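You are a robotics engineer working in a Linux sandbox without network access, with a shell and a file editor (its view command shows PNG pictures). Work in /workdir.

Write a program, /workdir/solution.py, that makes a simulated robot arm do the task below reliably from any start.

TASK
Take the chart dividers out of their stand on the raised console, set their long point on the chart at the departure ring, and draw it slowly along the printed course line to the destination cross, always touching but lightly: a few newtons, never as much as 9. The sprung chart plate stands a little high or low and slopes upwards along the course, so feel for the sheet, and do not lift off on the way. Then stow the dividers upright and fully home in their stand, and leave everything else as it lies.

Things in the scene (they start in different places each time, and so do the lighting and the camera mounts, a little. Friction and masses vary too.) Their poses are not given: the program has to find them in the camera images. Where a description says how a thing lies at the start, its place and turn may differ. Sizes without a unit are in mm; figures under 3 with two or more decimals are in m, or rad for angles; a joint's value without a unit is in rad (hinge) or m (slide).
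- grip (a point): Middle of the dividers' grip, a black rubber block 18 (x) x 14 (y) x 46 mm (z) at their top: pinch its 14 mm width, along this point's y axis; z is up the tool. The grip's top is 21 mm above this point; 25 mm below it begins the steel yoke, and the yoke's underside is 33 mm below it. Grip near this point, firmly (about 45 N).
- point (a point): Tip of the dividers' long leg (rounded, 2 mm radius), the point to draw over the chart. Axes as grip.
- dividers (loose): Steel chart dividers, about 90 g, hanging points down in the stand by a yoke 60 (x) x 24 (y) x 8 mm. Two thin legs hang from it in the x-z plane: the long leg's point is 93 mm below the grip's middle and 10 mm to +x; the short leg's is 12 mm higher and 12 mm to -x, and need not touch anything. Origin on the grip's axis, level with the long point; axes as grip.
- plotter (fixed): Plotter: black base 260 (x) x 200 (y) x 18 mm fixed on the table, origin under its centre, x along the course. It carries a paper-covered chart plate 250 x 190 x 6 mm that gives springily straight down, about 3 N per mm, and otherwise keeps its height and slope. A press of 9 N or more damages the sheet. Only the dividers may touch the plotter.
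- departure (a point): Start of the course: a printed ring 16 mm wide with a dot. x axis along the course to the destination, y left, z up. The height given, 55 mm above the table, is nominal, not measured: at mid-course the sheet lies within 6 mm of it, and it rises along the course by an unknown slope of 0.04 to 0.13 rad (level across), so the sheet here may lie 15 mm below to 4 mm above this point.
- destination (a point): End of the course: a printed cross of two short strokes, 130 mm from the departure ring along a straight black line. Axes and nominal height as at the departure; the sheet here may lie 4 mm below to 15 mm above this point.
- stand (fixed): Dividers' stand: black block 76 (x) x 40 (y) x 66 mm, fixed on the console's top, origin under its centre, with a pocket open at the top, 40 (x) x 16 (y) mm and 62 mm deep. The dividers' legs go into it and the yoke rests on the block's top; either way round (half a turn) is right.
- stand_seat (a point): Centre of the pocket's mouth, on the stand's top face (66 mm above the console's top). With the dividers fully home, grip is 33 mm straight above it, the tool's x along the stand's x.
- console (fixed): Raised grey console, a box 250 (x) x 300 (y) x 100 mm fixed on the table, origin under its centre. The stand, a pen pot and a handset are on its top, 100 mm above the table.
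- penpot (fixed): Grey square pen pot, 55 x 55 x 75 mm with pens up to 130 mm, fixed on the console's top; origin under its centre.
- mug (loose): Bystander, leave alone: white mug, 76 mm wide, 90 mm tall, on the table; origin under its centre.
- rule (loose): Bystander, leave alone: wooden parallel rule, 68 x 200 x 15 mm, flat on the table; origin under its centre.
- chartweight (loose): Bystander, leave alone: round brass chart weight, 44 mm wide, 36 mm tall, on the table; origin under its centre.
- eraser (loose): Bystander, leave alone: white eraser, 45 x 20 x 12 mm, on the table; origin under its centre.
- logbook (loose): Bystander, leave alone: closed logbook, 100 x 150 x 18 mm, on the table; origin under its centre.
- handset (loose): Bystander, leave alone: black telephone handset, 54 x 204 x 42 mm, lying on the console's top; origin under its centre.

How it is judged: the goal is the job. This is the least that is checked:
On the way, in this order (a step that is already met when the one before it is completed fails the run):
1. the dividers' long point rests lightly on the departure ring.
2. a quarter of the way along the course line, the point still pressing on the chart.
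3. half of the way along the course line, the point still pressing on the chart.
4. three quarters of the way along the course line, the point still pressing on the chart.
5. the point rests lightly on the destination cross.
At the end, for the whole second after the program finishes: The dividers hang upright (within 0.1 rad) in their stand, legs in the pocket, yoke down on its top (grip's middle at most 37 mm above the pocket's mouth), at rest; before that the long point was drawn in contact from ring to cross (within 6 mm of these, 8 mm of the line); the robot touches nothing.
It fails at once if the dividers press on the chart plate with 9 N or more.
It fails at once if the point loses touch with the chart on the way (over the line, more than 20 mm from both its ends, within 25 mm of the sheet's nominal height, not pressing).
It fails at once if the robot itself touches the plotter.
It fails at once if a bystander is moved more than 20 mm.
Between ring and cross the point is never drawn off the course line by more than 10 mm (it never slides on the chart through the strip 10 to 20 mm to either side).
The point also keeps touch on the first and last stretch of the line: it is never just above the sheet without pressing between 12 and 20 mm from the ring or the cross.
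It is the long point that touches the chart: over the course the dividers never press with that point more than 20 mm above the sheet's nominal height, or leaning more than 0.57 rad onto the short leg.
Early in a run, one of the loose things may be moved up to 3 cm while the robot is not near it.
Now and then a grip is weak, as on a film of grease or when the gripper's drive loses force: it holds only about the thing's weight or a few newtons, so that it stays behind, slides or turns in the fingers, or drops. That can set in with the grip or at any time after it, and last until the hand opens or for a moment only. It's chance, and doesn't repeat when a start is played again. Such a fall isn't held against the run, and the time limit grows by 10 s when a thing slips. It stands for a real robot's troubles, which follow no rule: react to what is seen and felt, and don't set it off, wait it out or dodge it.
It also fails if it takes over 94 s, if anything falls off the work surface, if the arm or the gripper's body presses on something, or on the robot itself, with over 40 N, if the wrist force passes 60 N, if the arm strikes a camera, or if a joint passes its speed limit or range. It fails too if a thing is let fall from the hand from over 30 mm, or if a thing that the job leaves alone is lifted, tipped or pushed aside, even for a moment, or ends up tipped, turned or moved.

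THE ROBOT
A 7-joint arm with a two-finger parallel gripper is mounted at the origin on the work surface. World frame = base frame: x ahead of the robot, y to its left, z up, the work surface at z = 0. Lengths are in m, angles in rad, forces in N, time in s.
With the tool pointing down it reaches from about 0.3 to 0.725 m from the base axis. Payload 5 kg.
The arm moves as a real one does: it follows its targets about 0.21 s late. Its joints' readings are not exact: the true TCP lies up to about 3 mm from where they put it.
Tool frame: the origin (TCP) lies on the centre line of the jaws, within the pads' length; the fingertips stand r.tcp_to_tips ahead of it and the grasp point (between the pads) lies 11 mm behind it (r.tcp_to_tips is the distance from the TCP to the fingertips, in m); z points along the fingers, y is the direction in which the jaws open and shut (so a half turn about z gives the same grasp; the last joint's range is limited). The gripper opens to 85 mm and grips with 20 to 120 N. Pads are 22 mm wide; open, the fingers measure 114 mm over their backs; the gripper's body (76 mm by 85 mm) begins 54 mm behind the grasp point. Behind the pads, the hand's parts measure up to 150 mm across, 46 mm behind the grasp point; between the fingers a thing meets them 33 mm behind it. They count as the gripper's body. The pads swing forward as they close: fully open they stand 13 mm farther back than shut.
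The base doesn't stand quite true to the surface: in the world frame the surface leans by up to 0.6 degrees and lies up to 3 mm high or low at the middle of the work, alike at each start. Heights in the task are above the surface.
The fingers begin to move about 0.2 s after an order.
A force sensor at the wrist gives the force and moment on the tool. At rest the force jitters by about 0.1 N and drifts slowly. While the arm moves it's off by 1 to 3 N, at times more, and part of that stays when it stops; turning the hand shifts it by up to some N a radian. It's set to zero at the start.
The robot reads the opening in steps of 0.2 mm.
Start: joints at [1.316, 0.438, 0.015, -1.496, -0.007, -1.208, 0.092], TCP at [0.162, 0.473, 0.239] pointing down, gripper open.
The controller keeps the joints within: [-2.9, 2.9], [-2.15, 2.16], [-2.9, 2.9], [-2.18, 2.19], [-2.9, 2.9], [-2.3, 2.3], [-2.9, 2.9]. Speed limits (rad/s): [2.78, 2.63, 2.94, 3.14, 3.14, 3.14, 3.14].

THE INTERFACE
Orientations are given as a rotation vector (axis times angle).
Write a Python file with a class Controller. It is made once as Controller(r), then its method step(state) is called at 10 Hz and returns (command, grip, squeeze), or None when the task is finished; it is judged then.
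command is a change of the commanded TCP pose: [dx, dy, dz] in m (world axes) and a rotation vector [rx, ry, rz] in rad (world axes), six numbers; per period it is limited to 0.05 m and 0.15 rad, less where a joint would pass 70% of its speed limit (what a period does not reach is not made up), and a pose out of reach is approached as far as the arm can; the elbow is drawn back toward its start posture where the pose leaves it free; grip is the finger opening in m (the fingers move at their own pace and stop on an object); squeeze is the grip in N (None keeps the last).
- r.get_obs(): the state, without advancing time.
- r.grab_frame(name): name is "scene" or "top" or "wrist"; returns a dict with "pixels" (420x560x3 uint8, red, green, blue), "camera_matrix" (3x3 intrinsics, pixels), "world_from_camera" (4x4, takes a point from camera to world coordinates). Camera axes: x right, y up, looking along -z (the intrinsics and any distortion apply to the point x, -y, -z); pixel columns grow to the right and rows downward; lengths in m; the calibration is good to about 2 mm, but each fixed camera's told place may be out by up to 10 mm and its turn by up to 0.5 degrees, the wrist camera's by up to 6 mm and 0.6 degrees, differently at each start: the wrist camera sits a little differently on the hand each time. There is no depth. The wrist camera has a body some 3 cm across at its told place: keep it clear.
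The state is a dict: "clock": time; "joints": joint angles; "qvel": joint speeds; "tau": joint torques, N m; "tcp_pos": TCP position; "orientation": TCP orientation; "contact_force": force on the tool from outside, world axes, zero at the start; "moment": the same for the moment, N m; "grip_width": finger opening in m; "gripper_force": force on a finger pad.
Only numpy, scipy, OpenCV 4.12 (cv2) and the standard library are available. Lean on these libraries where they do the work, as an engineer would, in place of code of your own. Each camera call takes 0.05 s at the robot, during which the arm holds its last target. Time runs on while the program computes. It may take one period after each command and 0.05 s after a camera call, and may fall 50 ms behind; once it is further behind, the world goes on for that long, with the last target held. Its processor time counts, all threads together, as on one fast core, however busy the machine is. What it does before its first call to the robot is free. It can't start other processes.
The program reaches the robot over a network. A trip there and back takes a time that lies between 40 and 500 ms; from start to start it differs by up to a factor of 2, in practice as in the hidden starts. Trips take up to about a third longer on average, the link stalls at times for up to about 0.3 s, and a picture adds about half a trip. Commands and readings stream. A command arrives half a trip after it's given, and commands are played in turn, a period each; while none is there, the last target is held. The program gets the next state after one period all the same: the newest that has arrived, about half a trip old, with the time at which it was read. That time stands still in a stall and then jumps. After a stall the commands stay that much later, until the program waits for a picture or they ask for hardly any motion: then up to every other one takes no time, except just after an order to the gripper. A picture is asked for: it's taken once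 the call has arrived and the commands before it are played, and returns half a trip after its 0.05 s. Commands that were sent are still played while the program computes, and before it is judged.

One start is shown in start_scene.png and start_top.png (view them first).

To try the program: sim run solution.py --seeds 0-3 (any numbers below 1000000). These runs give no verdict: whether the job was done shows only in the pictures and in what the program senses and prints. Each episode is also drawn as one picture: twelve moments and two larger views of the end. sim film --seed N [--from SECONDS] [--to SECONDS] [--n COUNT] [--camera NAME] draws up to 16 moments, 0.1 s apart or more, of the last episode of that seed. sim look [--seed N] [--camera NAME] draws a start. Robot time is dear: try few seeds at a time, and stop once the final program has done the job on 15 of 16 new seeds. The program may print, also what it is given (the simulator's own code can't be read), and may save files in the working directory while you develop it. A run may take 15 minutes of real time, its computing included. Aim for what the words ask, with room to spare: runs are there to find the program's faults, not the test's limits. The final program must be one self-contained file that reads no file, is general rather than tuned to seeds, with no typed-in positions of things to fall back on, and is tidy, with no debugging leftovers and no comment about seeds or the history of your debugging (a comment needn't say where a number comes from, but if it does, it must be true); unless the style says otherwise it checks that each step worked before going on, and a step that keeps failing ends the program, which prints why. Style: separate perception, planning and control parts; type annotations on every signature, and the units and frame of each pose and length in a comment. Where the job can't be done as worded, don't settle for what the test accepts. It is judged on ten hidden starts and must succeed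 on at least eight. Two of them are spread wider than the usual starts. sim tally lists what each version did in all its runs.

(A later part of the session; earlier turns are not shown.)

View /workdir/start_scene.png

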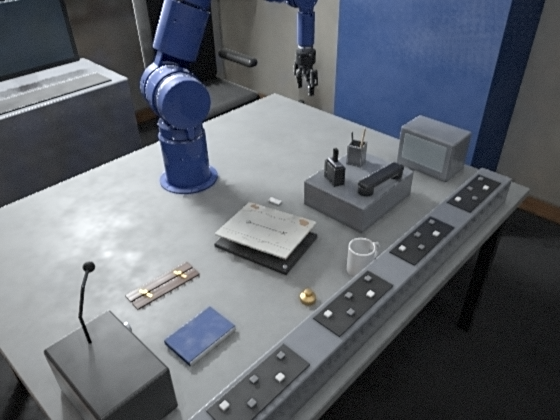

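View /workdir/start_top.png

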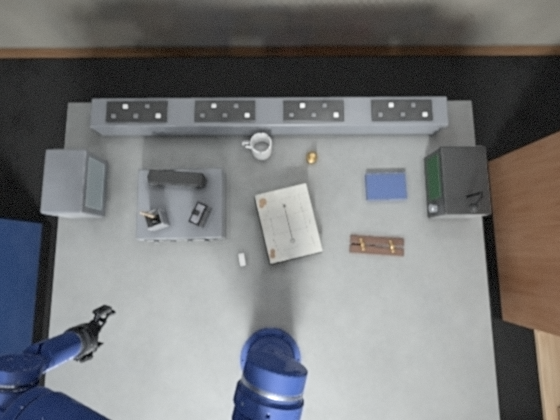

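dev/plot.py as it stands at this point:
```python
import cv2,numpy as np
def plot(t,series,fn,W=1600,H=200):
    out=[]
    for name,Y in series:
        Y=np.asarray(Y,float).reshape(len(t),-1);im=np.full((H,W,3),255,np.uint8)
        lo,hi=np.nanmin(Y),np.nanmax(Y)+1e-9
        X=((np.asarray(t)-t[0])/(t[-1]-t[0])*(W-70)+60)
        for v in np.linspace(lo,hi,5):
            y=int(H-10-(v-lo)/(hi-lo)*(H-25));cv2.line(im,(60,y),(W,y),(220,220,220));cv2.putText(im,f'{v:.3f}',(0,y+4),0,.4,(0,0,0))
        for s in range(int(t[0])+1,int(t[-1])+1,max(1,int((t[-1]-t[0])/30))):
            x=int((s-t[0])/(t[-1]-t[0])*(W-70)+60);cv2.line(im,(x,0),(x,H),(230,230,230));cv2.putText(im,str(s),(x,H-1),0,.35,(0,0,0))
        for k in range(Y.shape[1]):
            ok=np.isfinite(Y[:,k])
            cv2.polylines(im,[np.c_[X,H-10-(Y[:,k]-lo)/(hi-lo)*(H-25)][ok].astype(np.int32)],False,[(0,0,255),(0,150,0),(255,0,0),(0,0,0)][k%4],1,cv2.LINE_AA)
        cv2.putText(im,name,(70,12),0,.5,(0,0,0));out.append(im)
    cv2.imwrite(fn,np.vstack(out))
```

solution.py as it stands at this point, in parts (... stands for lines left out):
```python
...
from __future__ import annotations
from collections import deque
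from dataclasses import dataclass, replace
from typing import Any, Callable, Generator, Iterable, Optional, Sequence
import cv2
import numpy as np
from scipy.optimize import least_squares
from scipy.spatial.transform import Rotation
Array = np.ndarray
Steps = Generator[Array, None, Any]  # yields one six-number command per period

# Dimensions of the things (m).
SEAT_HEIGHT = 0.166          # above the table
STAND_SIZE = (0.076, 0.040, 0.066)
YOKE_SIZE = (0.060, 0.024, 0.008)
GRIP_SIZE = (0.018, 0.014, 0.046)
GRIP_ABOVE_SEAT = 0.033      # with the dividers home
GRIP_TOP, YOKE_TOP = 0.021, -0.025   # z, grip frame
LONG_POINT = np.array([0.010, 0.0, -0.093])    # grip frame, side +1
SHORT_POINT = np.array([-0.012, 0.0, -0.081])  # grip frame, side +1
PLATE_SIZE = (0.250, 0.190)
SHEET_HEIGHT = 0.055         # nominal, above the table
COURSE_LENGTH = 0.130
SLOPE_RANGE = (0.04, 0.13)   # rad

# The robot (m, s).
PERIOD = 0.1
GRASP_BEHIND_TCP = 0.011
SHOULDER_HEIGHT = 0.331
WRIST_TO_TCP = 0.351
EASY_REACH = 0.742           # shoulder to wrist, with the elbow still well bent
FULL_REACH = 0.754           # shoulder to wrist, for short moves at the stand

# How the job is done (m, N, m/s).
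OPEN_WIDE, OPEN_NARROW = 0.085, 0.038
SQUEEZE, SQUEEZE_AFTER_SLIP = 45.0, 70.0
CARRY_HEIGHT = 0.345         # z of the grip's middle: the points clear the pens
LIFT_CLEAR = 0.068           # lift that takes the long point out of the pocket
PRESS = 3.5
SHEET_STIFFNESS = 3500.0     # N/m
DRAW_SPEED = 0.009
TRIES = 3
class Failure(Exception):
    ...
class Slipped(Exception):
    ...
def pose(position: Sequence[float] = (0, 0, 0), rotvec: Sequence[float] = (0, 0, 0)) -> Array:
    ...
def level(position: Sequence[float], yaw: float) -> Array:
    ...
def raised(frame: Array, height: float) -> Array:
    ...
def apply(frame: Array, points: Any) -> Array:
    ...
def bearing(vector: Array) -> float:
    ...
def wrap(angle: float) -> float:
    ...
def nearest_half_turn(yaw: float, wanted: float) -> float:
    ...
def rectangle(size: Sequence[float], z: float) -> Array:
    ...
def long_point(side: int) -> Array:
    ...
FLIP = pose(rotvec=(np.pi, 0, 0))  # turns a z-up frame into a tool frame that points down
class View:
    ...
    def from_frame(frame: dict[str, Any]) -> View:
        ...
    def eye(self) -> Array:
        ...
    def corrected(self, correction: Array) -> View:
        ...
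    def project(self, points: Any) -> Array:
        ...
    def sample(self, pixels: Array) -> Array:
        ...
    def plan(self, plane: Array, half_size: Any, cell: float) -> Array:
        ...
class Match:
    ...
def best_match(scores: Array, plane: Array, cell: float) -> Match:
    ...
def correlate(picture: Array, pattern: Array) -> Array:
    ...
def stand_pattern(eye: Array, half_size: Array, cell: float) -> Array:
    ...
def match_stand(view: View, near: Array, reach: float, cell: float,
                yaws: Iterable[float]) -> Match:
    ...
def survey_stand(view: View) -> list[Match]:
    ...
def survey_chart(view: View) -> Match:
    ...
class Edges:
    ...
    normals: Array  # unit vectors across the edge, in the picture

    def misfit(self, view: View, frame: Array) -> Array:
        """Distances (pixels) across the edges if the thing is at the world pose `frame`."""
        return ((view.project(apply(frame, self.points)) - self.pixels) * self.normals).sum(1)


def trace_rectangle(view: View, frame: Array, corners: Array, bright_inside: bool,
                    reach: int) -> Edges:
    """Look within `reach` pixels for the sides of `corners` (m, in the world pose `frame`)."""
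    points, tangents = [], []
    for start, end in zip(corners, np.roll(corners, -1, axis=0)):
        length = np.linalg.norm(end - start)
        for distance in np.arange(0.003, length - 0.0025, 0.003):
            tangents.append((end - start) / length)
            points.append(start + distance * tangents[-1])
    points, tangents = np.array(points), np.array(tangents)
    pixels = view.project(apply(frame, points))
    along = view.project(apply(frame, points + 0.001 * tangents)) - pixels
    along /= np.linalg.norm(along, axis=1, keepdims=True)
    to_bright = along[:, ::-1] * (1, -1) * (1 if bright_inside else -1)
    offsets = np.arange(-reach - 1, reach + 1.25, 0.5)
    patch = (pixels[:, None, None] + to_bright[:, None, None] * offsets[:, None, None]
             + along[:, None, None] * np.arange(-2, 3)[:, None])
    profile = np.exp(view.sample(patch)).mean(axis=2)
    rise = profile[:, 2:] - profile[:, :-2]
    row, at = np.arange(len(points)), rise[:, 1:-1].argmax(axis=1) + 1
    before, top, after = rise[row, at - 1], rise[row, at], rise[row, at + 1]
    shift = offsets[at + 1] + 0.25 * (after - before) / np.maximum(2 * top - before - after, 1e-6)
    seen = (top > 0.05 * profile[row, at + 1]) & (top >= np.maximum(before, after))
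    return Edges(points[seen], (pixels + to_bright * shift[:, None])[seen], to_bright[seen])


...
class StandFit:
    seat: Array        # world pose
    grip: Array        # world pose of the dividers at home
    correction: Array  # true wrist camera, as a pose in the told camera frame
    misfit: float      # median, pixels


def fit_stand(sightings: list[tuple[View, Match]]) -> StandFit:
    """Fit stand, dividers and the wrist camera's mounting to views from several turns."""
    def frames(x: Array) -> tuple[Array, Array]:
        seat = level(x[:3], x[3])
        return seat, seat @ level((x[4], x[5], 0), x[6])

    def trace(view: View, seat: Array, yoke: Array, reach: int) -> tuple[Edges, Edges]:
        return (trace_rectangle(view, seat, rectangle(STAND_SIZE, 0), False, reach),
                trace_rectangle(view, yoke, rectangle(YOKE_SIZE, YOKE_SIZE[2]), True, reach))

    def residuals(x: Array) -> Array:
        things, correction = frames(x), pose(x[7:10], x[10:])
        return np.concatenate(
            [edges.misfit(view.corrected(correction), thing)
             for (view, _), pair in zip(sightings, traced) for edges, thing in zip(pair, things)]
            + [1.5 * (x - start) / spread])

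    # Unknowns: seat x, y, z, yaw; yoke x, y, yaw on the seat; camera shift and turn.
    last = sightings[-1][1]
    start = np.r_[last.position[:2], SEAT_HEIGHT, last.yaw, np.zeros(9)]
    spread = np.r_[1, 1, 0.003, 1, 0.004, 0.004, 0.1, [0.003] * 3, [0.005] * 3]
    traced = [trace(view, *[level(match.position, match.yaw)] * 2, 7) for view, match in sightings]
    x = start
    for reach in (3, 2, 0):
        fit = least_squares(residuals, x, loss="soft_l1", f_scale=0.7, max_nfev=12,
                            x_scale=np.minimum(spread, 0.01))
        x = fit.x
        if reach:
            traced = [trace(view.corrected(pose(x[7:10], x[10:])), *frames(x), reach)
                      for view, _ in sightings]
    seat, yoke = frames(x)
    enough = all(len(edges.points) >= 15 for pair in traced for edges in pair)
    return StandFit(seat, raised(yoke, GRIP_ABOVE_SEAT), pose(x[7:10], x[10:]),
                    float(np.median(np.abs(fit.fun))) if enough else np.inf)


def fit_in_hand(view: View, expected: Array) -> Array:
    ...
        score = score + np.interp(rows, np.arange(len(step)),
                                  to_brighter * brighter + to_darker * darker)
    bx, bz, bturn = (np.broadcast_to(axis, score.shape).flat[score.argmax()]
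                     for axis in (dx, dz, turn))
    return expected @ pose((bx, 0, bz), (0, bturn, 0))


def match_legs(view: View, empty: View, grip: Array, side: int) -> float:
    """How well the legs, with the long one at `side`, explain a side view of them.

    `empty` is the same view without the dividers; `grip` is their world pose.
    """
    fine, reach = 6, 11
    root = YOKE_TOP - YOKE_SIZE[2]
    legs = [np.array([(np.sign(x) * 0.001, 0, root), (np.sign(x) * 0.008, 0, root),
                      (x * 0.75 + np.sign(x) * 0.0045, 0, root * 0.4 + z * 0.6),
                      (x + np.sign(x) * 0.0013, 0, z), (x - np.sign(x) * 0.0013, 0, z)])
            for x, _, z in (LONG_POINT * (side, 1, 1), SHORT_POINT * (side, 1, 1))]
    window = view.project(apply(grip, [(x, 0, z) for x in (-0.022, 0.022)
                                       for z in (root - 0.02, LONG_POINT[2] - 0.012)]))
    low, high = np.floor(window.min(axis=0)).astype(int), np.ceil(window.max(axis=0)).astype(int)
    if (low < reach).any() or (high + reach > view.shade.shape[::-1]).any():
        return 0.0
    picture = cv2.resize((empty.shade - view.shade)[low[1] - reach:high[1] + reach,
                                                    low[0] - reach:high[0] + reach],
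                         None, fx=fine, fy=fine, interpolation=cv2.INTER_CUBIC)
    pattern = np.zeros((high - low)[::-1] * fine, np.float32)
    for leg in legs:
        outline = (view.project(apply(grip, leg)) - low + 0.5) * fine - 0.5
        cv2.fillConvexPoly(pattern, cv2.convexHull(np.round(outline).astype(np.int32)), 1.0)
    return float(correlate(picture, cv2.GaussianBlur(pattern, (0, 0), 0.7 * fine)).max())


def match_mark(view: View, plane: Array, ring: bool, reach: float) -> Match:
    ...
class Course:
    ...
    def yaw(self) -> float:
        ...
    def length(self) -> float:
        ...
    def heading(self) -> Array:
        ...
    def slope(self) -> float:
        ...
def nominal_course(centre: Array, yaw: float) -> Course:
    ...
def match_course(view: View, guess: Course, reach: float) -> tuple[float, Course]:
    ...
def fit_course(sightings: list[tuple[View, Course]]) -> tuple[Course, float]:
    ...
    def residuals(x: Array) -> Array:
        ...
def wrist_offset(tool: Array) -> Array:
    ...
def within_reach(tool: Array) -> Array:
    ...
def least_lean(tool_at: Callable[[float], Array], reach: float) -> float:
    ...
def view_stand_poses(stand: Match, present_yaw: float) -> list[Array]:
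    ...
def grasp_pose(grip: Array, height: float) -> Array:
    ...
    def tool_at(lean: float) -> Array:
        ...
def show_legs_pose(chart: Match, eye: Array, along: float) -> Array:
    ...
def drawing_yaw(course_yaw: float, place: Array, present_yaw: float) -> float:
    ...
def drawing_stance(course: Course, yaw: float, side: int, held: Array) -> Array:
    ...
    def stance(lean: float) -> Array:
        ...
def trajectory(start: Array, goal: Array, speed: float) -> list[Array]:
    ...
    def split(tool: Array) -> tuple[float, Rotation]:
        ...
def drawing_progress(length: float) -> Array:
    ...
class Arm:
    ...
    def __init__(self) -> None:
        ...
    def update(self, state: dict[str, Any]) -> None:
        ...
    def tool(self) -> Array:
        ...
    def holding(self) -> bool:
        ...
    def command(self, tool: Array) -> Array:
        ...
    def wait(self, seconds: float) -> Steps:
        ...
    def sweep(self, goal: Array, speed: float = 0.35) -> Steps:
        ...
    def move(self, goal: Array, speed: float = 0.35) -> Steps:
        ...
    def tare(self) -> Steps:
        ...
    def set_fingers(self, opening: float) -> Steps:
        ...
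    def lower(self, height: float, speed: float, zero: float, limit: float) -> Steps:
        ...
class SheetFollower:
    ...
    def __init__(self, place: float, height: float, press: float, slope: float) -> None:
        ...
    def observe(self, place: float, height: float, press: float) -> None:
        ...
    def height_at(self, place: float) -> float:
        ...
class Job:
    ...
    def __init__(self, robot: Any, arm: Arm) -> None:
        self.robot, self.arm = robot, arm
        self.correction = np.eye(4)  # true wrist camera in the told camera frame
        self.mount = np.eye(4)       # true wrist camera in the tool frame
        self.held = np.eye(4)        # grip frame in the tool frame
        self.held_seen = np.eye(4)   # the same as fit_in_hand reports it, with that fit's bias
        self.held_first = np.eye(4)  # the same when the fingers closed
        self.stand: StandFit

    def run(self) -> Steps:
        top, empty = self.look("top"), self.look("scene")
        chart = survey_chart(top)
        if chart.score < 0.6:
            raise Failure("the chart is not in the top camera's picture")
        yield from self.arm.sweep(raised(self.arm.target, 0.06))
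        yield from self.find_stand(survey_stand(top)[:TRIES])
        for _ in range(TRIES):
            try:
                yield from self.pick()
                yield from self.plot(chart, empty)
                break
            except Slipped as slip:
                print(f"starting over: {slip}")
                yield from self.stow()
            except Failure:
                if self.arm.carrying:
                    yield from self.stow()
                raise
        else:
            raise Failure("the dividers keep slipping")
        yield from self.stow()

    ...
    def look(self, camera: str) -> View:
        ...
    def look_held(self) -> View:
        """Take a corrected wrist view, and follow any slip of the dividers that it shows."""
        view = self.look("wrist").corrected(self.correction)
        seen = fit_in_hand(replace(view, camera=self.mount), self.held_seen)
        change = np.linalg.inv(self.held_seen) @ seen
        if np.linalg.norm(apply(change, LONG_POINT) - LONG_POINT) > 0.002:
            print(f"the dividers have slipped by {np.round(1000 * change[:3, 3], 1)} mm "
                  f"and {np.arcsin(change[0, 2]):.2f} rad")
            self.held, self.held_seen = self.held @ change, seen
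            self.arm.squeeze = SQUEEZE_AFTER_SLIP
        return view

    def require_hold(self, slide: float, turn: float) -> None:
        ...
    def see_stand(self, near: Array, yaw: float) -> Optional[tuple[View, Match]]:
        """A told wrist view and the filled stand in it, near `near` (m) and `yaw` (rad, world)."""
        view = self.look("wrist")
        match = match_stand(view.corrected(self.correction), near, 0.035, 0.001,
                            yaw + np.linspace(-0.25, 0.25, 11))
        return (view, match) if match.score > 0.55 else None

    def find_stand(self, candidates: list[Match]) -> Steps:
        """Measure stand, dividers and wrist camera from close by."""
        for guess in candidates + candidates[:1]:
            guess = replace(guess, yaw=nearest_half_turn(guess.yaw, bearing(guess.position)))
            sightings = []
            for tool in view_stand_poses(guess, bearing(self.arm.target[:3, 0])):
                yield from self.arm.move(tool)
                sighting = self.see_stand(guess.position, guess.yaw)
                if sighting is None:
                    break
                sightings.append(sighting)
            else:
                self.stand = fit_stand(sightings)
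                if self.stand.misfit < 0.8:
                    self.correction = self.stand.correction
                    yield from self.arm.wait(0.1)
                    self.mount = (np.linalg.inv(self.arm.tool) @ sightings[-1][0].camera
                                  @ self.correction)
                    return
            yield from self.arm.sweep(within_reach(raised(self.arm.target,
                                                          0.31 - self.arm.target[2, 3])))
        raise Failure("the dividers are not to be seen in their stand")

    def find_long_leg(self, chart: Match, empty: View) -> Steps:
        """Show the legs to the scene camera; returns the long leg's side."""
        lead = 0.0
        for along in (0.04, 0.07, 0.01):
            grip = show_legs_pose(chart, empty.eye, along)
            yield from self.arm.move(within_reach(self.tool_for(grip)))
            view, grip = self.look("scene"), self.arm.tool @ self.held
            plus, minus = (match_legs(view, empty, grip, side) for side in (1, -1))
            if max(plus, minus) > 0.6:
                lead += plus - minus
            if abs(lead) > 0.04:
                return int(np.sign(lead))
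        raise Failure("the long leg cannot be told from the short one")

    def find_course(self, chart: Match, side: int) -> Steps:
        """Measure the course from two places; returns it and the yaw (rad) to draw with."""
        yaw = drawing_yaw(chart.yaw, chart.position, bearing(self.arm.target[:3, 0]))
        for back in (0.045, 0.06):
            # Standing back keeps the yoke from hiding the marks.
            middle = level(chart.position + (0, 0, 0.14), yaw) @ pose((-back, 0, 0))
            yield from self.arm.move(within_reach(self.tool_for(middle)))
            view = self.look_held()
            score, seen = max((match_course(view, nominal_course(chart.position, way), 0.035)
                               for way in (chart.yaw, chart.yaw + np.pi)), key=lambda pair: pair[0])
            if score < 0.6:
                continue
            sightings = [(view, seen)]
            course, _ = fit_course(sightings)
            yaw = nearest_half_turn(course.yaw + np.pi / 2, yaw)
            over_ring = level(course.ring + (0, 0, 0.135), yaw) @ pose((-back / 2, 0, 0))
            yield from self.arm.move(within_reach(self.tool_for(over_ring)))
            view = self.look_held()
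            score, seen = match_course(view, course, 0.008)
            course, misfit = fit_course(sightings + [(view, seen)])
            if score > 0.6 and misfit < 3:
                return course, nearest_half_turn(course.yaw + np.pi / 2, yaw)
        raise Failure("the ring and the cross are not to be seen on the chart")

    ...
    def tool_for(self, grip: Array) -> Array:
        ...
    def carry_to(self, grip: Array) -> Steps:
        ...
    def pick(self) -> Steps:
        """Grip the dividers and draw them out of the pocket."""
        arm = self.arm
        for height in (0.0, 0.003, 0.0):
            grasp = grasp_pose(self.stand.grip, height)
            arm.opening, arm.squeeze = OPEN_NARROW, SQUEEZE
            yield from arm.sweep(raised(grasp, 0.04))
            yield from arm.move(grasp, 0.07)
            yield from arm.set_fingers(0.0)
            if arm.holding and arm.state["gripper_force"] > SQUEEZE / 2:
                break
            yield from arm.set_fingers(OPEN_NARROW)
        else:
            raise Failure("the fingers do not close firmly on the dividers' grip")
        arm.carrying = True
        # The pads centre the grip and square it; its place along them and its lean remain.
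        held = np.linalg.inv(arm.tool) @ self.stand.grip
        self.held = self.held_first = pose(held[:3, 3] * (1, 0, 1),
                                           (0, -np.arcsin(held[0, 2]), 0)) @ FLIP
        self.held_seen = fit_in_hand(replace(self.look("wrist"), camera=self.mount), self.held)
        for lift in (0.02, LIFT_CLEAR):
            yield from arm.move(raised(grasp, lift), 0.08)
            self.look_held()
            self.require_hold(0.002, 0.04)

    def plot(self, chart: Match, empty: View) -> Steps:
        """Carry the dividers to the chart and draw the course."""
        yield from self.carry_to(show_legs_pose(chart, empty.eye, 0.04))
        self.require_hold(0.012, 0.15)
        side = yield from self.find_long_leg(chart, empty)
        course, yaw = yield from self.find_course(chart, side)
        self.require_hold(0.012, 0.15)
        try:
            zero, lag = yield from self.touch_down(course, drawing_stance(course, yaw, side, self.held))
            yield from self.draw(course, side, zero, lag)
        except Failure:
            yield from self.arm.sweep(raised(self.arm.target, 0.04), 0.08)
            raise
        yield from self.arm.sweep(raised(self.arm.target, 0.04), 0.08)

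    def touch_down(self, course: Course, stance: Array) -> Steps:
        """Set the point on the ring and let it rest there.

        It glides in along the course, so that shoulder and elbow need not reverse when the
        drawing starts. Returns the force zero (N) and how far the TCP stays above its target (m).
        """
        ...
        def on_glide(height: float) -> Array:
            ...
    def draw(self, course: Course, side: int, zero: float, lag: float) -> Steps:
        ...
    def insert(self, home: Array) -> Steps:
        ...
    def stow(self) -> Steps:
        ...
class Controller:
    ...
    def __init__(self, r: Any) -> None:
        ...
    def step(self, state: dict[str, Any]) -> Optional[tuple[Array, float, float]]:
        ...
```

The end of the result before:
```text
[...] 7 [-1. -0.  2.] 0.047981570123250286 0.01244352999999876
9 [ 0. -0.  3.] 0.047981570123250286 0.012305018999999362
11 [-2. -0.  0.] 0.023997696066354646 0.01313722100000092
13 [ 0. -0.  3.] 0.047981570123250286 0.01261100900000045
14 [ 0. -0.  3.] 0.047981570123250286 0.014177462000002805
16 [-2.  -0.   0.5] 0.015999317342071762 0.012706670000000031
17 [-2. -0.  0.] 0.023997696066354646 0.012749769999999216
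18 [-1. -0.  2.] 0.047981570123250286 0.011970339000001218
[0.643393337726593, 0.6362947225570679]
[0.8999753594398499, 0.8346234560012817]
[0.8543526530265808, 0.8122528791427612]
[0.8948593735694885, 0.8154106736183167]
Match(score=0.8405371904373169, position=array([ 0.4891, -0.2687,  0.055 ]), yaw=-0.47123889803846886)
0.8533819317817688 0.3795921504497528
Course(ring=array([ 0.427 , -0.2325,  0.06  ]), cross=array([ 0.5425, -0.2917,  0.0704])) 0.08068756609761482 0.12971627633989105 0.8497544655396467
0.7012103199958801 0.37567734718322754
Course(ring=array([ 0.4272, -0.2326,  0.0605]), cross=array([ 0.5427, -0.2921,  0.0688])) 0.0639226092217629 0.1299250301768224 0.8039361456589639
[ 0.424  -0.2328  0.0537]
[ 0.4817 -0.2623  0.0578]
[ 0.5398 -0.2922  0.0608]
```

```bash
cd /workdir; cat > dev/t3.py <<'E'
import sys,pickle,time;sys.path.insert(0,'.')
from solution import *
np.set_printoptions(precision=4,suppress=True,linewidth=200)
f1,_=pickle.load(open('dev/p1.pkl','rb'));f2,_=pickle.load(open('dev/p2.pkl','rb'))
V1=[View.from_frame(f) for n,f,s in f1];V=[View.from_frame(f) for n,f,s in f2]
g=survey_stand(V[0])[0]
sv=[V[2],V[3],V[4],V[19],V1[3],V1[4],V1[5]]
sg=[(v,match_stand(v,g.position,.035,.001,g.yaw+np.linspace(-.25,.25,11))) for v in sv]
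st=fit_stand(sg);print(st.seat[:3,3],st.correction[:3,3],st.misfit)
yk=raised(st.grip,-.033)
tr=[(trace_rectangle(v.corrected(st.correction),st.seat,rectangle(STAND_SIZE,0),False,3),trace_rectangle(v.corrected(st.correction),yk,rectangle(YOKE_SIZE,.008),True,3)) for v in sv]
c0=Course(np.array([.427,-.2325,.058]),np.array([.5425,-.2917,.066]));M=[]
for v in [V1[6],V1[7],V1[8],V[9],V[11],V[13],V[14],V[16],V[17]]:
    vc=v.corrected(st.correction)
    for k,p in enumerate((c0.ring,c0.cross)):
        m=match_mark(vc,level(p,c0.yaw),k==0,.01)
        if m.score>.75:M.append((v,k,vc.project(m.position)))
def proj(v,P,x):
    v=v.corrected(pose(x[7:10],x[10:13]));p=v.project(P);c=v.intrinsics[:2,2];n=(p-c)/v.intrinsics[0,0]
    return c+(p-c)*(1+x[13]+x[14]*(n*n).sum(-1,keepdims=True))
def res(x,free):
    S=level(x[:3],x[3]);Y=S@level((x[4],x[5],0),x[6]);r=[]
    for v,pair in zip(sv,tr):
        for e,F,sz,d in zip(pair,(S,Y),(STAND_SIZE,YOKE_SIZE),(x[21:23],x[23:25])):
            P=e.points.copy();P[:,:2]+=np.sign(P[:,:2])*(np.abs(np.abs(P[:,:2])-np.array(sz[:2])/2)<1e-6)*d
            r.append(((proj(v,apply(F,P),x)-e.pixels)*e.normals).sum(1)*.4)
    for v,k,p in M:r.append(proj(v,x[15+3*k:18+3*k],x)-p)
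    w=np.zeros(25);w[7:10]=50;w[10:13]=20;w[[13,14,21,22,23,24]]=1e6;w[free]=0
    return np.concatenate(r+[w*x])
x0=np.r_[st.seat[:3,3],-.33,np.zeros(11),c0.ring,c0.cross,0,0,0,0]
for free in([],[21,22,23,24],[13],[14],[13,14,21,22,23,24],[14,21,22,23,24]):
    s=least_squares(res,x0,args=(free,),x_scale=.001,loss='soft_l1',f_scale=.5);x=s.x
    print(free,round(s.cost,1),'seat',x[:3],'cam',x[7:13],'f,k',x[13:15],'\n   ',x[15:21],np.linalg.norm(x[15:18]-x[18:21]).round(4),x[21:]*1000,'seat-ring',(x[2]-x[17]).round(4),'marks rms',s.fun[-25-2*len(M):-25].std().round(2))
print('felt seat-ring', (.1870-.022)-(.1392-.082))
E
python3 dev/t3.py
```

```text
[0.3848 0.3526 0.1645] [-0.0014 -0.0032 -0.0043] 0.3110173366809069
[] 20.4 seat [0.3848 0.3525 0.1581] cam [-0.002  -0.0048  0.0017  0.0006  0.0056  0.0029] f,k [-0.  0.] 
    [ 0.4272 -0.2326  0.0539  0.5428 -0.2929  0.0607] 0.1306 [ 0. -0.  0.  0.] seat-ring 0.1042 marks rms 0.22
[21, 22, 23, 24] 17.3 seat [0.3848 0.3525 0.1598] cam [-0.002  -0.0044  0.0012  0.0006  0.0054  0.0031] f,k [ 0. -0.] 
    [ 0.4274 -0.2328  0.0551  0.5427 -0.293   0.0617] 0.1302 [-0.0474 -0.2933 -0.0288 -0.0354] seat-ring 0.1047 marks rms 0.25
[13] 20.4 seat [0.3848 0.3525 0.1584] cam [-0.002  -0.0047  0.0018  0.0005  0.0056  0.003 ] f,k [-0.0019  0.    ] 
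    [ 0.4272 -0.2326  0.0542  0.5428 -0.2929  0.061 ] 0.1306 [ 0. -0.  0.  0.] seat-ring 0.1043 marks rms 0.22
[14] 20.4 seat [0.3848 0.3525 0.158 ] cam [-0.002  -0.0048  0.0017  0.0006  0.0056  0.0029] f,k [-0.      0.0011] 
    [ 0.4272 -0.2326  0.0538  0.5428 -0.2929  0.0606] 0.1306 [ 0. -0.  0.  0.] seat-ring 0.1043 marks rms 0.22
[13, 14, 21, 22, 23, 24] 16.8 seat [0.3849 0.3525 0.1614] cam [-0.0019 -0.0036  0.0009  0.0016  0.0052  0.0032] f,k [ 0.0024 -0.0237] 
    [ 0.4277 -0.2329  0.057   0.5425 -0.2929  0.0634] 0.1297 [-0.3092 -0.4334 -0.2375 -0.1231] seat-ring 0.1044 marks rms 0.24
[14, 21, 22, 23, 24] 16.9 seat [0.3849 0.3525 0.1618] cam [-0.0019 -0.0035  0.0011  0.0014  0.0052  0.0032] f,k [ 0.     -0.0235] 
    [ 0.4277 -0.2329  0.0573  0.5425 -0.2929  0.0638] 0.1297 [-0.2854 -0.423  -0.2177 -0.1171] seat-ring 0.1044 marks rms 0.24
felt seat-ring 0.10780000000000002
```

```bash
cd /workdir; cat >> dev/t2.py <<'E'
for D in (st.correction,pose((-0.002,-0.0048,0.0017),(0.0006,0.0056,0.0029))):
  mount=np.linalg.inv(TL[4])@V[4].camera@D;print(mount[:3,3])
  v=replace(V[6],camera=mount)
  print(v.project(apply(held,[(30e-3,0,-.033),(.03,0,-.025),(.009,0,-.025),(.009,0,.021),(-.009,0,.021),(.01,0,-.093)])).T)
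  print('tips shut',v.project([(.011,s*.0067,.008) for s in(-1,1)]).ravel(),'open',v.project([(x,s*.0427,-.005) for x in(.011,-.011) for s in(-1,1)]).ravel())
for i in(6,7,9,11,13,14,16,17,18):
    p=np.exp(V[i].shade[:,275:296]).mean(1);s=np.gradient(np.log(p))
    print(i,[(r,round(float(s[r]),2)) for r in range(200,410) if abs(s[r])>.04 and abs(s[r])==np.abs(s[r-2:r+3]).max()])
E
python3 dev/t2.py | tail -17
```

```text
[ 0.0808 -0.0045 -0.1394]
[[284.8641 285.3803 284.9999 288.9042 288.3383 281.9144]
 [210.0203 215.9933 264.4065 328.0223 377.1402 212.3165]]
tips shut [268.4911 267.7823 302.5999 267.6986] open [168.4192 283.5657 403.8657 282.8861 172.94   336.0878 398.4388 335.1072]
[ 0.0806 -0.0027 -0.1327]
[[283.382  283.7322 283.5865 286.3121 286.0376 281.4818]
 [214.7929 221.2384 271.3854 340.9933 392.1332 215.8698]]
tips shut [266.1798 275.2755 301.7247 275.1548] open [161.3285 292.4884 407.5528 291.5997 166.5607 346.8262 401.9371 345.8153]
6 [(212, 0.12), (216, 0.22), (221, -0.08), (270, -0.31), (335, 0.14), (382, 0.5)]
7 [(200, -0.06), (211, 0.36), (217, 0.13), (221, -0.09), (270, -0.31), (334, 0.12), (382, 0.54)]
9 [(200, 0.09), (213, -0.12), (222, -0.07), (270, -0.27), (287, 0.1), (300, 0.04), (322, 0.05), (327, -0.07), (334, 0.09), (337, -0.15), (343, -0.06), (346, -0.05), (350, -0.05), (354, 0.04), (360, -0.06), (363, 0.07), (366, 0.04), (370, 0.09), (376, 0.06), (382, 0.42), (404, -0.06)]
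11 [(213, -0.1), (222, -0.05), (249, -0.05), (252, -0.05), (255, -0.04), (259, -0.05), (270, -0.26), (275, 0.05), (287, -0.04), (315, -0.05), (319, 0.04), (323, -0.05), (334, 0.11), (337, -0.1), (343, -0.07), (346, -0.04), (355, -0.05), (376, 0.08), (382, 0.37)]
13 [(202, -0.05), (206, 0.06), (210, -0.06), (215, -0.04), (251, -0.05), (259, -0.07), (270, -0.21), (275, 0.07), (281, 0.04), (305, -0.04), (314, -0.06), (317, -0.05), (321, 0.05), (334, 0.11), (340, -0.05), (349, -0.07), (354, -0.09), (363, 0.05), (377, 0.05), (382, 0.38)]
14 [(201, -0.25), (204, 0.15), (210, -0.08), (215, -0.05), (251, -0.07), (260, -0.06), (270, -0.22), (278, 0.06), (286, -0.05), (291, -0.04), (295, 0.07), (305, 0.04), (321, -0.05), (329, -0.05), (332, 0.11), (335, 0.11), (349, -0.06), (357, -0.05), (363, -0.04), (366, -0.04), (372, 0.06), (376, 0.07), (382, 0.34)]
16 [(211, -0.1), (216, -0.05), (222, -0.06), (250, -0.05), (259, -0.06), (270, -0.24), (288, 0.07), (302, 0.06), (305, -0.05), (314, 0.06), (321, 0.04), (327, 0.09), (337, -0.12), (341, -0.07), (348, -0.09), (353, -0.1), (357, 0.07), (363, -0.05), (377, 0.05), (382, 0.53)]
17 [(206, -0.13), (211, 0.14), (216, -0.05), (222, -0.06), (251, -0.05), (256, -0.04), (270, -0.23), (284, 0.08), (287, -0.05), (292, 0.05), (299, 0.07), (303, -0.05), (318, -0.05), (329, -0.06), (334, 0.09), (337, -0.11), (341, -0.04), (344, -0.1), (347, -0.05), (370, 0.08), (382, 0.52)]
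18 [(200, -0.04), (211, 0.36), (217, 0.14), (221, -0.1), (270, -0.31), (334, 0.14), (382, 0.5)]
```

```bash
cd /workdir; python3 - <<'E'
s=open('solution.py').read()
def rep(a,b,n=1):
    global s
    assert s.count(a)>=1,a
    s=s.replace(a,b)
def between(a,b,new):
    global s
    i=s.index(a);j=s.index(b,i);s=s[:i]+new+s[j:]
between('def trace_rectangle','    points, tangents = np.array(points)','''def sides(corners: Array) -> Array:
    """The (start, end) pairs that join `corners` in a loop."""
    return np.stack([corners, np.roll(corners, -1, axis=0)], axis=1)


def trace_edges(view: View, frame: Array, segments: Array, reach: int) -> Edges:
    """Look within `reach` pixels for `segments`, (start, end) pairs (m) in the pose `frame`.

    Each is brighter on its left, as the camera sees it.
    """
    points, tangents = [], []
    for start, end in segments:
        length = np.linalg.norm(end - start)
        for distance in np.arange(0.003, length - 0.0025, 0.003):
            tangents.append((end - start) / length)
            points.append(start + distance * tangents[-1])
''')
rep("along[:, ::-1] * (1, -1) * (1 if bright_inside else -1)","along[:, ::-1] * (1, -1)")
between('def fit_stand','def match_legs','''def fit_stand(sightings: list[tuple[View, Match]], told_mount: Array, pad_gap: float) -> StandFit:
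    """Fit stand, dividers and the wrist camera's mounting to views from several turns.

    The turns show the camera's level offset, and the fully open pads, `pad_gap` (m) apart, show
    its height. `told_mount` is the told camera's pose in the tool frame.
    """
    stand_edges = sides(rectangle(STAND_SIZE, -BEVEL)[::-1])
    yoke_edges = sides(rectangle(YOKE_SIZE, YOKE_SIZE[2] - BEVEL))
    pad_edges = sides(rectangle((PAD_WIDTH, pad_gap), OPEN_TIPS)[::-1])[::2]

    def scenes(x: Array) -> list[tuple[View, Array]]:
        """For each view, it and the pose of the stand, then of the yoke, then of the pads."""
        seat, correction = level(x[:3], x[3]), pose(x[7:10], x[10:])
        yoke = seat @ level((x[4], x[5], 0), x[6])
        return [(view.corrected(correction), thing) for view, _ in sightings
                for thing in (seat, yoke, view.camera @ np.linalg.inv(told_mount))]

    def residuals(x: Array) -> Array:
        return np.concatenate([edges.misfit(*scene) for edges, scene in zip(traced, scenes(x))]
                              + [1.5 * (x - start) / spread])

    # Unknowns: seat x, y, z, yaw; yoke x, y, yaw on the seat; camera shift and turn.
    last = sightings[-1][1]
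    x = start = np.r_[last.position[:2], SEAT_HEIGHT, last.yaw, np.zeros(9)]
    spread = np.r_[1, 1, 0.005, 1, 0.004, 0.004, 0.1, [0.003] * 3, [0.005] * 3]
    no_edges = Edges(np.zeros((0, 3)), np.zeros((0, 2)), np.zeros((0, 2)))
    traced = [edges for view, match in sightings for edges in (
        trace_edges(view, level(match.position, match.yaw), stand_edges, 7),
        trace_edges(view, level(match.position, match.yaw), yoke_edges, 7), no_edges)]
    for reach, pad_reach in ((3, 11), (2, 4), (0, 0)):
        fit = least_squares(residuals, x, loss="soft_l1", f_scale=0.7, max_nfev=12,
                            x_scale=np.minimum(spread, 0.01))
        x = fit.x
        if reach:
            wanted = ((stand_edges, reach), (yoke_edges, reach), (pad_edges, pad_reach))
            traced = [trace_edges(*scene, *what)
                      for scene, what in zip(scenes(x), wanted * len(sightings))]
    (_, seat), (_, yoke) = scenes(x)[:2]
    enough = all(len(edges.points) >= 15 for edges in traced[0::3] + traced[1::3])
    return StandFit(seat, raised(yoke, GRIP_ABOVE_SEAT), pose(x[7:10], x[10:]),
                    float(np.median(np.abs(fit.fun))) if enough else np.inf)


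class SlipGauge:
    """Measures in wrist views how the dividers slide and turn between the pads.

    Their edges that run across the jaws are matched along the picture's rows.
    """

    # Grip's foot, grip's top, yoke's end above and below: x, z (m, grip frame), and the weights
    # of a step to brighter and of one to darker, going down the picture.
    EDGES = ((GRIP_SIZE[0] / 2, YOKE_TOP, 0.0, 1.0), (-GRIP_SIZE[0] / 2, GRIP_TOP, 1.0, 0.0),
             (YOKE_SIZE[0] / 2, YOKE_TOP, 0.15, 0.15),
             (YOKE_SIZE[0] / 2, YOKE_TOP - YOKE_SIZE[2], 0.3, 0.3))

    def __init__(self, view: View, camera: Array) -> None:
        """`view` shows the fresh grip; `camera` is the camera's pose in the grip frame then."""
        view = replace(view, camera=camera)
        self.column = int(round(view.project((0, 0, 0))[0]))
        self.dx, self.dz, self.turn = (axis.ravel() for axis in np.meshgrid(
            np.arange(-4, 4.1) * 0.001, np.arange(-32, 10.1, 0.5) * 0.001,
            np.arange(-50, 51) * 0.008))
        cos, sin = np.cos(self.turn), np.sin(self.turn)
        self.rows = []
        offsets = np.arange(-9, 9.1, 0.25)
        for index, ((x, z, _, _), evidence) in enumerate(zip(self.EDGES, self.evidence(view))):
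            if index < 2:
                rows = view.project((x, 0, z))[1] + offsets
                blurred = cv2.GaussianBlur(evidence[None], (0, 0), 1.0)[0]
                bias = offsets[np.interp(rows, np.arange(len(blurred)), blurred).argmax()]
            else:
                bias = self.rows[0][1]
            moved = np.stack([self.dx + x * cos + z * sin, 0 * cos, self.dz - x * sin + z * cos], -1)
            self.rows.append((view.project(moved)[:, 1], bias))

    def evidence(self, view: View) -> list[Array]:
        """For each edge, how much each row looks like it."""
        step = np.gradient(np.log(np.exp(view.shade[:, self.column - 10:self.column + 11]).mean(1)))
        brighter, darker = (np.tanh(np.maximum(sign * step, 0) / 0.2) for sign in (1, -1))
        return [up * brighter + down * darker for _, _, up, down in self.EDGES]

    def read(self, view: View) -> Array:
        """The grip frame now, as a pose in the grip frame when the fingers closed."""
        score = -np.abs(self.dx) / 0.012 - np.abs(self.dz) / 0.08 - np.abs(self.turn) / 0.8
        for (rows, bias), evidence in zip(self.rows, self.evidence(view)):
            score += np.interp(rows + bias, np.arange(len(evidence)), evidence)
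        best = score.argmax()
        return pose((self.dx[best], 0, self.dz[best]), (0, self.turn[best], 0))


''')
rep("GRIP_ABOVE_SEAT = 0.033 ","BEVEL = 0.001                # rounding of the upper edges of stand and yoke\nGRIP_ABOVE_SEAT = 0.033 ")
rep("SHOULDER_HEIGHT =","PAD_WIDTH = 0.022\nOPEN_TIPS = -0.005           # z of the fingertips, tool frame, fully open\nSHOULDER_HEIGHT =")
between("        self.held_seen = np.eye(4)","    def run","""        self.held_first = np.eye(4)  # the same when the fingers closed
        self.stand: StandFit
        self.gauge: SlipGauge

""")
between("        seen = fit_in_hand(","            self.arm.squeeze = SQUEEZE_AFTER","""        slip = self.gauge.read(view)
        seen = self.held_first @ slip
        if np.linalg.norm(apply(seen, LONG_POINT) - apply(self.held, LONG_POINT)) > 0.0018:
            print(f"the dividers have slipped by {np.round(1000 * slip[:3, 3], 1)} mm "
                  f"and {np.arcsin(slip[0, 2]):.2f} rad")
            self.held = seen
""")
between("                self.stand = fit_stand(","                    return\n","""                yield from self.arm.wait(0.1)
                told_mount = np.linalg.inv(self.arm.tool) @ sightings[-1][0].camera
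                self.stand = fit_stand(sightings, told_mount, self.arm.state["grip_width"])
                if self.stand.misfit < 0.8:
                    self.correction = self.stand.correction
                    self.mount = told_mount @ self.correction
""")
rep('''self.held_seen = fit_in_hand(replace(self.look("wrist"), camera=self.mount), self.held)''','''self.gauge = SlipGauge(self.look("wrist"), np.linalg.inv(self.held) @ self.mount)''')
open('solution.py','w').write(s)
E
cat > dev/t2.py <<'E'
import sys,pickle,time;sys.path.insert(0,'.')
from solution import *
np.set_printoptions(precision=4,suppress=True,linewidth=200)
fr,log=pickle.load(open('dev/p2.pkl','rb'));V=[View.from_frame(f) for n,f,s in fr];TL=[pose(s['tcp_pos'],s['orientation']) for n,f,s in fr]
g=survey_stand(V[0])[0]
sg=[(V[i],match_stand(V[i],g.position,.035,.001,g.yaw+np.linspace(-.25,.25,11))) for i in(2,3,4)];print([m.score for v,m in sg])
tm=np.linalg.inv(TL[4])@V[4].camera;t=time.process_time()
st=fit_stand(sg,tm,.0854);mount=tm@st.correction;print(st.seat[:3,3],mount[:3,3],Rotation.from_matrix(st.correction[:3,:3]).as_rotvec(),st.misfit,time.process_time()-t)
held=np.linalg.inv(TL[6])@st.grip;print(held[:3,3]);held=pose(held[:3,3]*(1,0,1),(0,-np.arcsin(held[0,2]),0))@FLIP
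G=SlipGauge(V[6],np.linalg.inv(held)@mount);print([b for r,b in G.rows])
for i in(6,7,9,11,13,14,16,17,18):
    t=time.process_time();c=G.read(V[i]);print(i,c[:3,3]*1000,c[0,2],time.process_time()-t)
for i in(8,10,12,15): print([match_legs(V[i],V[1],TL[i]@held,s) for s in(1,-1)])
ch=survey_chart(V[0]);print(ch)
S=[]
for i in(11,13):
    v=V[i].corrected(st.correction);r=[match_course(v,nominal_course(ch.position,w),.035) for w in(ch.yaw,ch.yaw+np.pi)];print(r[0][0],r[1][0]);S.append((v,r[0][1]));c,m=fit_course(S);print(c,c.slope,c.length,m)
for i in(14,16,17):print(apply(TL[i]@held,LONG_POINT))
E
python3 dev/t2.py
```

```text
[0.8602917194366455, 0.8002787828445435, 0.7871782183647156]
[0.3848 0.3525 0.1588] [ 0.0808 -0.0032 -0.1324] [-0.0002  0.0074  0.0033] 0.2520690392792335 0.08121333500000016
[-0.0002  0.0008 -0.0033]
[np.float64(4.5), np.float64(2.5), np.float64(4.5), np.float64(4.5)]
6 [0. 0. 0.] 0.0 0.006550139999999871
7 [0.  0.  0.5] 0.007999914666939733 0.002247563999999924
9 [0. 0. 0.] 0.0 0.0061862689999998555
11 [0. 0. 0.] 0.0 0.00612345000000003
13 [0. 0. 0.] 0.0 0.002174493000000055
14 [0. 0. 0.] 0.0 0.00621028899999998
16 [0. 0. 0.] 0.0 0.0022082139999999306
17 [0. 0. 0.] 0.0 0.0061743090000001555
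18 [0.  0.  0.5] 0.007999914666939733 0.0021866039999998144
[0.6039064526557922, 0.5164739489555359]
[0.9040069580078125, 0.832801878452301]
[0.8689210414886475, 0.819769024848938]
[0.9010379910469055, 0.806415319442749]
Match(score=0.8405371904373169, position=array([ 0.4891, -0.2687,  0.055 ]), yaw=-0.47123889803846886)
0.874680757522583 0.38077816367149353
Course(ring=array([ 0.4272, -0.2325,  0.0532]), cross=array([ 0.5424, -0.2919,  0.064 ])) 0.08332315895748843 0.12959966353376773 0.3009906042358828
0.7011319994926453 0.35668647289276123
Course(ring=array([ 0.4274, -0.2326,  0.0541]), cross=array([ 0.5427, -0.2926,  0.0614])) 0.05669544466107771 0.1299255109599341 0.47174258898203825
[ 0.424  -0.2329  0.0478]
[ 0.4816 -0.2623  0.0519]
[ 0.5398 -0.2922  0.0549]
```

```bash
cd /workdir; mkdir -p dev/logs; cat > dev/tail.py <<'E'

import pickle as _pk, time as _tm, traceback as _tb
_Base=Controller;_EV=[];_J=[]
def _spy(name):
    f=globals()[name]
    def g(*a,**k):
        r=f(*a,**k);_EV.append((name,len(_J[0].log),r if name!='fit_stand' else vars(r)) if name!='fit_course' else (name,len(_J[0].log),(r[0].ring,r[0].cross,r[1])));return r
    globals()[name]=g
for _n in('fit_stand','fit_course','match_legs'):_spy(_n)
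def _phase(name):
    f=getattr(Job,name)
    def g(self,*a):
        _J[0].job=self;_EV.append((name,len(_J[0].log),None));r=yield from f(self,*a);_EV.append((name+'_end',len(_J[0].log),(self.held.copy(),self.mount.copy(),r if name in('find_long_leg','touch_down') else None)));return r
    setattr(Job,name,g)
for _n in('find_stand','pick','find_long_leg','find_course','touch_down','draw','stow','insert'):_phase(_n)
class Controller(_Base):
    def __init__(s,r):
        s.log=[];s.fr=[];_J[:]=[s];_EV.clear();s.job=None
        class R:
            def grab_frame(_,n):
                f=r.grab_frame(n);s.fr.append((n,f,len(s.log),s.job and s.job.held.copy()));return f
        super().__init__(R())
    def step(s,st):
        try:o=super().step(st)
        except Exception:print(_tb.format_exc());o=None
        s.log.append((st,s.arm.target.copy()))
        if o is None or len(s.log)%100==0:
            if not hasattr(s,'fn'):s.fn='/workdir/dev/logs/%d.pkl'%(_tm.time()*1000);print(s.fn)
            _pk.dump((s.fr,s.log,_EV),open(s.fn,'wb'))
        return o
E
cat > dev/go.sh <<'E'
#!/bin/bash
cd /workdir; cat solution.py dev/tail.py $2 > dev/logged.py; sim run dev/logged.py --seeds $1 > dev/out.txt 2>&1; cat dev/out.txt
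python3 - <<'P'
import re,os
t=open('/workdir/dev/out.txt').read()
for m in re.finditer(r'^seed (\d+): (?:(?!^seed).)*?(/workdir/dev/logs/\d+\.pkl)',t,re.S|re.M): os.replace(m[2],f'/workdir/dev/logs/s{m[1]}.pkl')
P
E
chmod +x dev/go.sh
cat > dev/rep.py <<'E'
import sys,pickle;sys.path[:0]=['.','dev']
from solution import *
from plot import plot
np.set_printoptions(precision=4,suppress=True,linewidth=220)
ser=[]
for sd in sys.argv[1:]:
    fr,log,ev=pickle.load(open(f'dev/logs/s{sd}.pkl','rb'));E={n:(i,r) for n,i,r in ev};T=lambda i:log[min(i,len(log)-1)][0]['clock'];tool=lambda i:pose(log[i][0]['tcp_pos'],log[i][0]['orientation'])
    print('== seed',sd,' '.join(f'{n[:-4]}:{T(i):.0f}' for n,i,r in ev if n.endswith('_end')),'legs',np.round([r for n,i,r in ev if n=='match_legs'],2))
    if 'draw_end' not in E:continue
    st=E['fit_stand'][1];ring,cross,mf=E['fit_course'][1];c=Course(ring,cross);held=E['draw_end'][1][0];side=E['find_long_leg_end'][1][2];zero,lag=E['touch_down_end'][1][2]
    a,b,e=E['touch_down'][0],E['draw'][0],E['draw_end'][0];F=np.array([l[0]['contact_force'][2]-zero for l in log])
    p0=apply(tool(b)@E['touch_down_end'][1][0],long_point(side));p1=apply(tool(e)@held,long_point(side));loc=lambda d:(d@level((0,0,0),c.yaw)[:3,:3]*1000).round(1)
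    z0,z1=p0[2]+F[b]/3500,p1[2]+F[e]/3500
    i=E['insert_end'][0] if 'insert_end' in E else e;seatz=(tool(i)@held)[2,3]-.033
    Fa=np.array([l[0]['contact_force'][2] for l in log])
    print(f" seat {st['seat'][:3,3]} mis {st['misfit']:.2f} felt-seat {1000*(seatz-st['seat'][2,3]):.1f} stowF {Fa[i-3:i+12].max()-Fa[i-8]:.0f} | course mis {mf:.1f} r {np.linalg.norm(cross[:2]):.3f} slope {c.slope:.3f} felt {(z1-z0)/.13:.3f} felt-z {1000*(z0-ring[2]):.1f} ring {loc(p0-ring)[:2]} cross {loc(p1-cross)[:2]} lag {lag*1000:.1f}\n  F ring {F[b]:.1f} tdmax {F[b-40:b].max():.1f} draw {F[b:e].min():.1f}..{F[b:e].max():.1f} end {F[e]:.1f} lift max {F[e:e+10].max():.1f} gf {min(l[0]['gripper_force'] for l in log[a:e]):.0f}")
    idx=np.clip(np.arange(b-80,b+180),0,len(log)-1);Fv=np.array([log[k][0]['contact_force'] for k in idx]);Fv=(Fv-Fv[:10].mean(0))@level((0,0,0),c.yaw)[:3,:3];Fv[:,2]=F[idx];ser.append((f'seed {sd}',Fv))
if ser:plot(np.arange(260)*.1,ser,'m.png',H=190)
E
dev/go.sh 1-3; python3 dev/rep.py 1 2 3
```

View /workdir/m.png

```text
seed 1: ran (67.38 s, 0.35 s of it while the program computed)
  peaks (forces smoothed over 0.04 s; joint_speed as a share of its limit): {'wrist_N': 11.72, 'joint_speed': 0.4}
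  printed:
    /workdir/dev/logs/1799215653885.pkl
    the dividers have slipped by [0. 0. 0.] mm and 0.02 rad
    the dividers have slipped by [0. 0. 0.] mm and 0.00 rad
    failed: the sheet is not felt at the ring
seed 2: ran (76.08 s, 0.25 s of it while the program computed)
  peaks (forces smoothed over 0.04 s; joint_speed as a share of its limit): {'wrist_N': 34.35, 'joint_speed': 0.37}
  printed:
    /workdir/dev/logs/1799215654072.pkl
    done: the course is drawn and the dividers are stowed
seed 3: ran (69.69 s, 0.27 s of it while the program computed)
  peaks (forces smoothed over 0.04 s; joint_speed as a share of its limit): {'wrist_N': 21.14, 'joint_speed': 0.52}
  printed:
    /workdir/dev/logs/1799215654039.pkl
    done: the course is drawn and the dividers are stowed
seed 1 drawn, picture: /workdir/pics/film_5_1.png
seed 2 drawn, picture: /workdir/pics/film_5_2.png
seed 3 drawn, picture: /workdir/pics/film_5_3.png
3 run
== seed 1 find_stand:11 pick:19 find_long_leg:24 find_course:31 insert:64 stow:66 legs [0.89 0.85]
== seed 2 find_stand:10 pick:19 find_long_leg:27 find_course:30 touch_down:40 draw:56 insert:72 stow:75 legs [0.89 0.82]
 seat [0.4631 0.3244 0.1567] mis 0.32 felt-seat -0.0 stowF 8 | course mis 0.6 r 0.553 slope 0.076 felt 0.065 felt-z -3.9 ring [ 1.7 -0.3] cross [-2.  3.] lag 0.1
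  F ring 3.9 tdmax 4.0 draw 3.9..13.9 end 9.5 lift max 9.7 gf 44
== seed 3 find_stand:11 pick:16 find_long_leg:21 find_course:26 touch_down:36 draw:52 insert:66 stow:68 legs [0.9  0.84]
 seat [0.5024 0.2716 0.1582] mis 0.30 felt-seat 0.0 stowF 14 | course mis 0.6 r 0.624 slope 0.088 felt 0.089 felt-z -5.5 ring [0.7 0.2] cross [-0.4  0.1] lag -0.1
  F ring 3.9 tdmax 3.8 draw 2.9..5.4 end 3.5 lift max 3.7 gf 44
```

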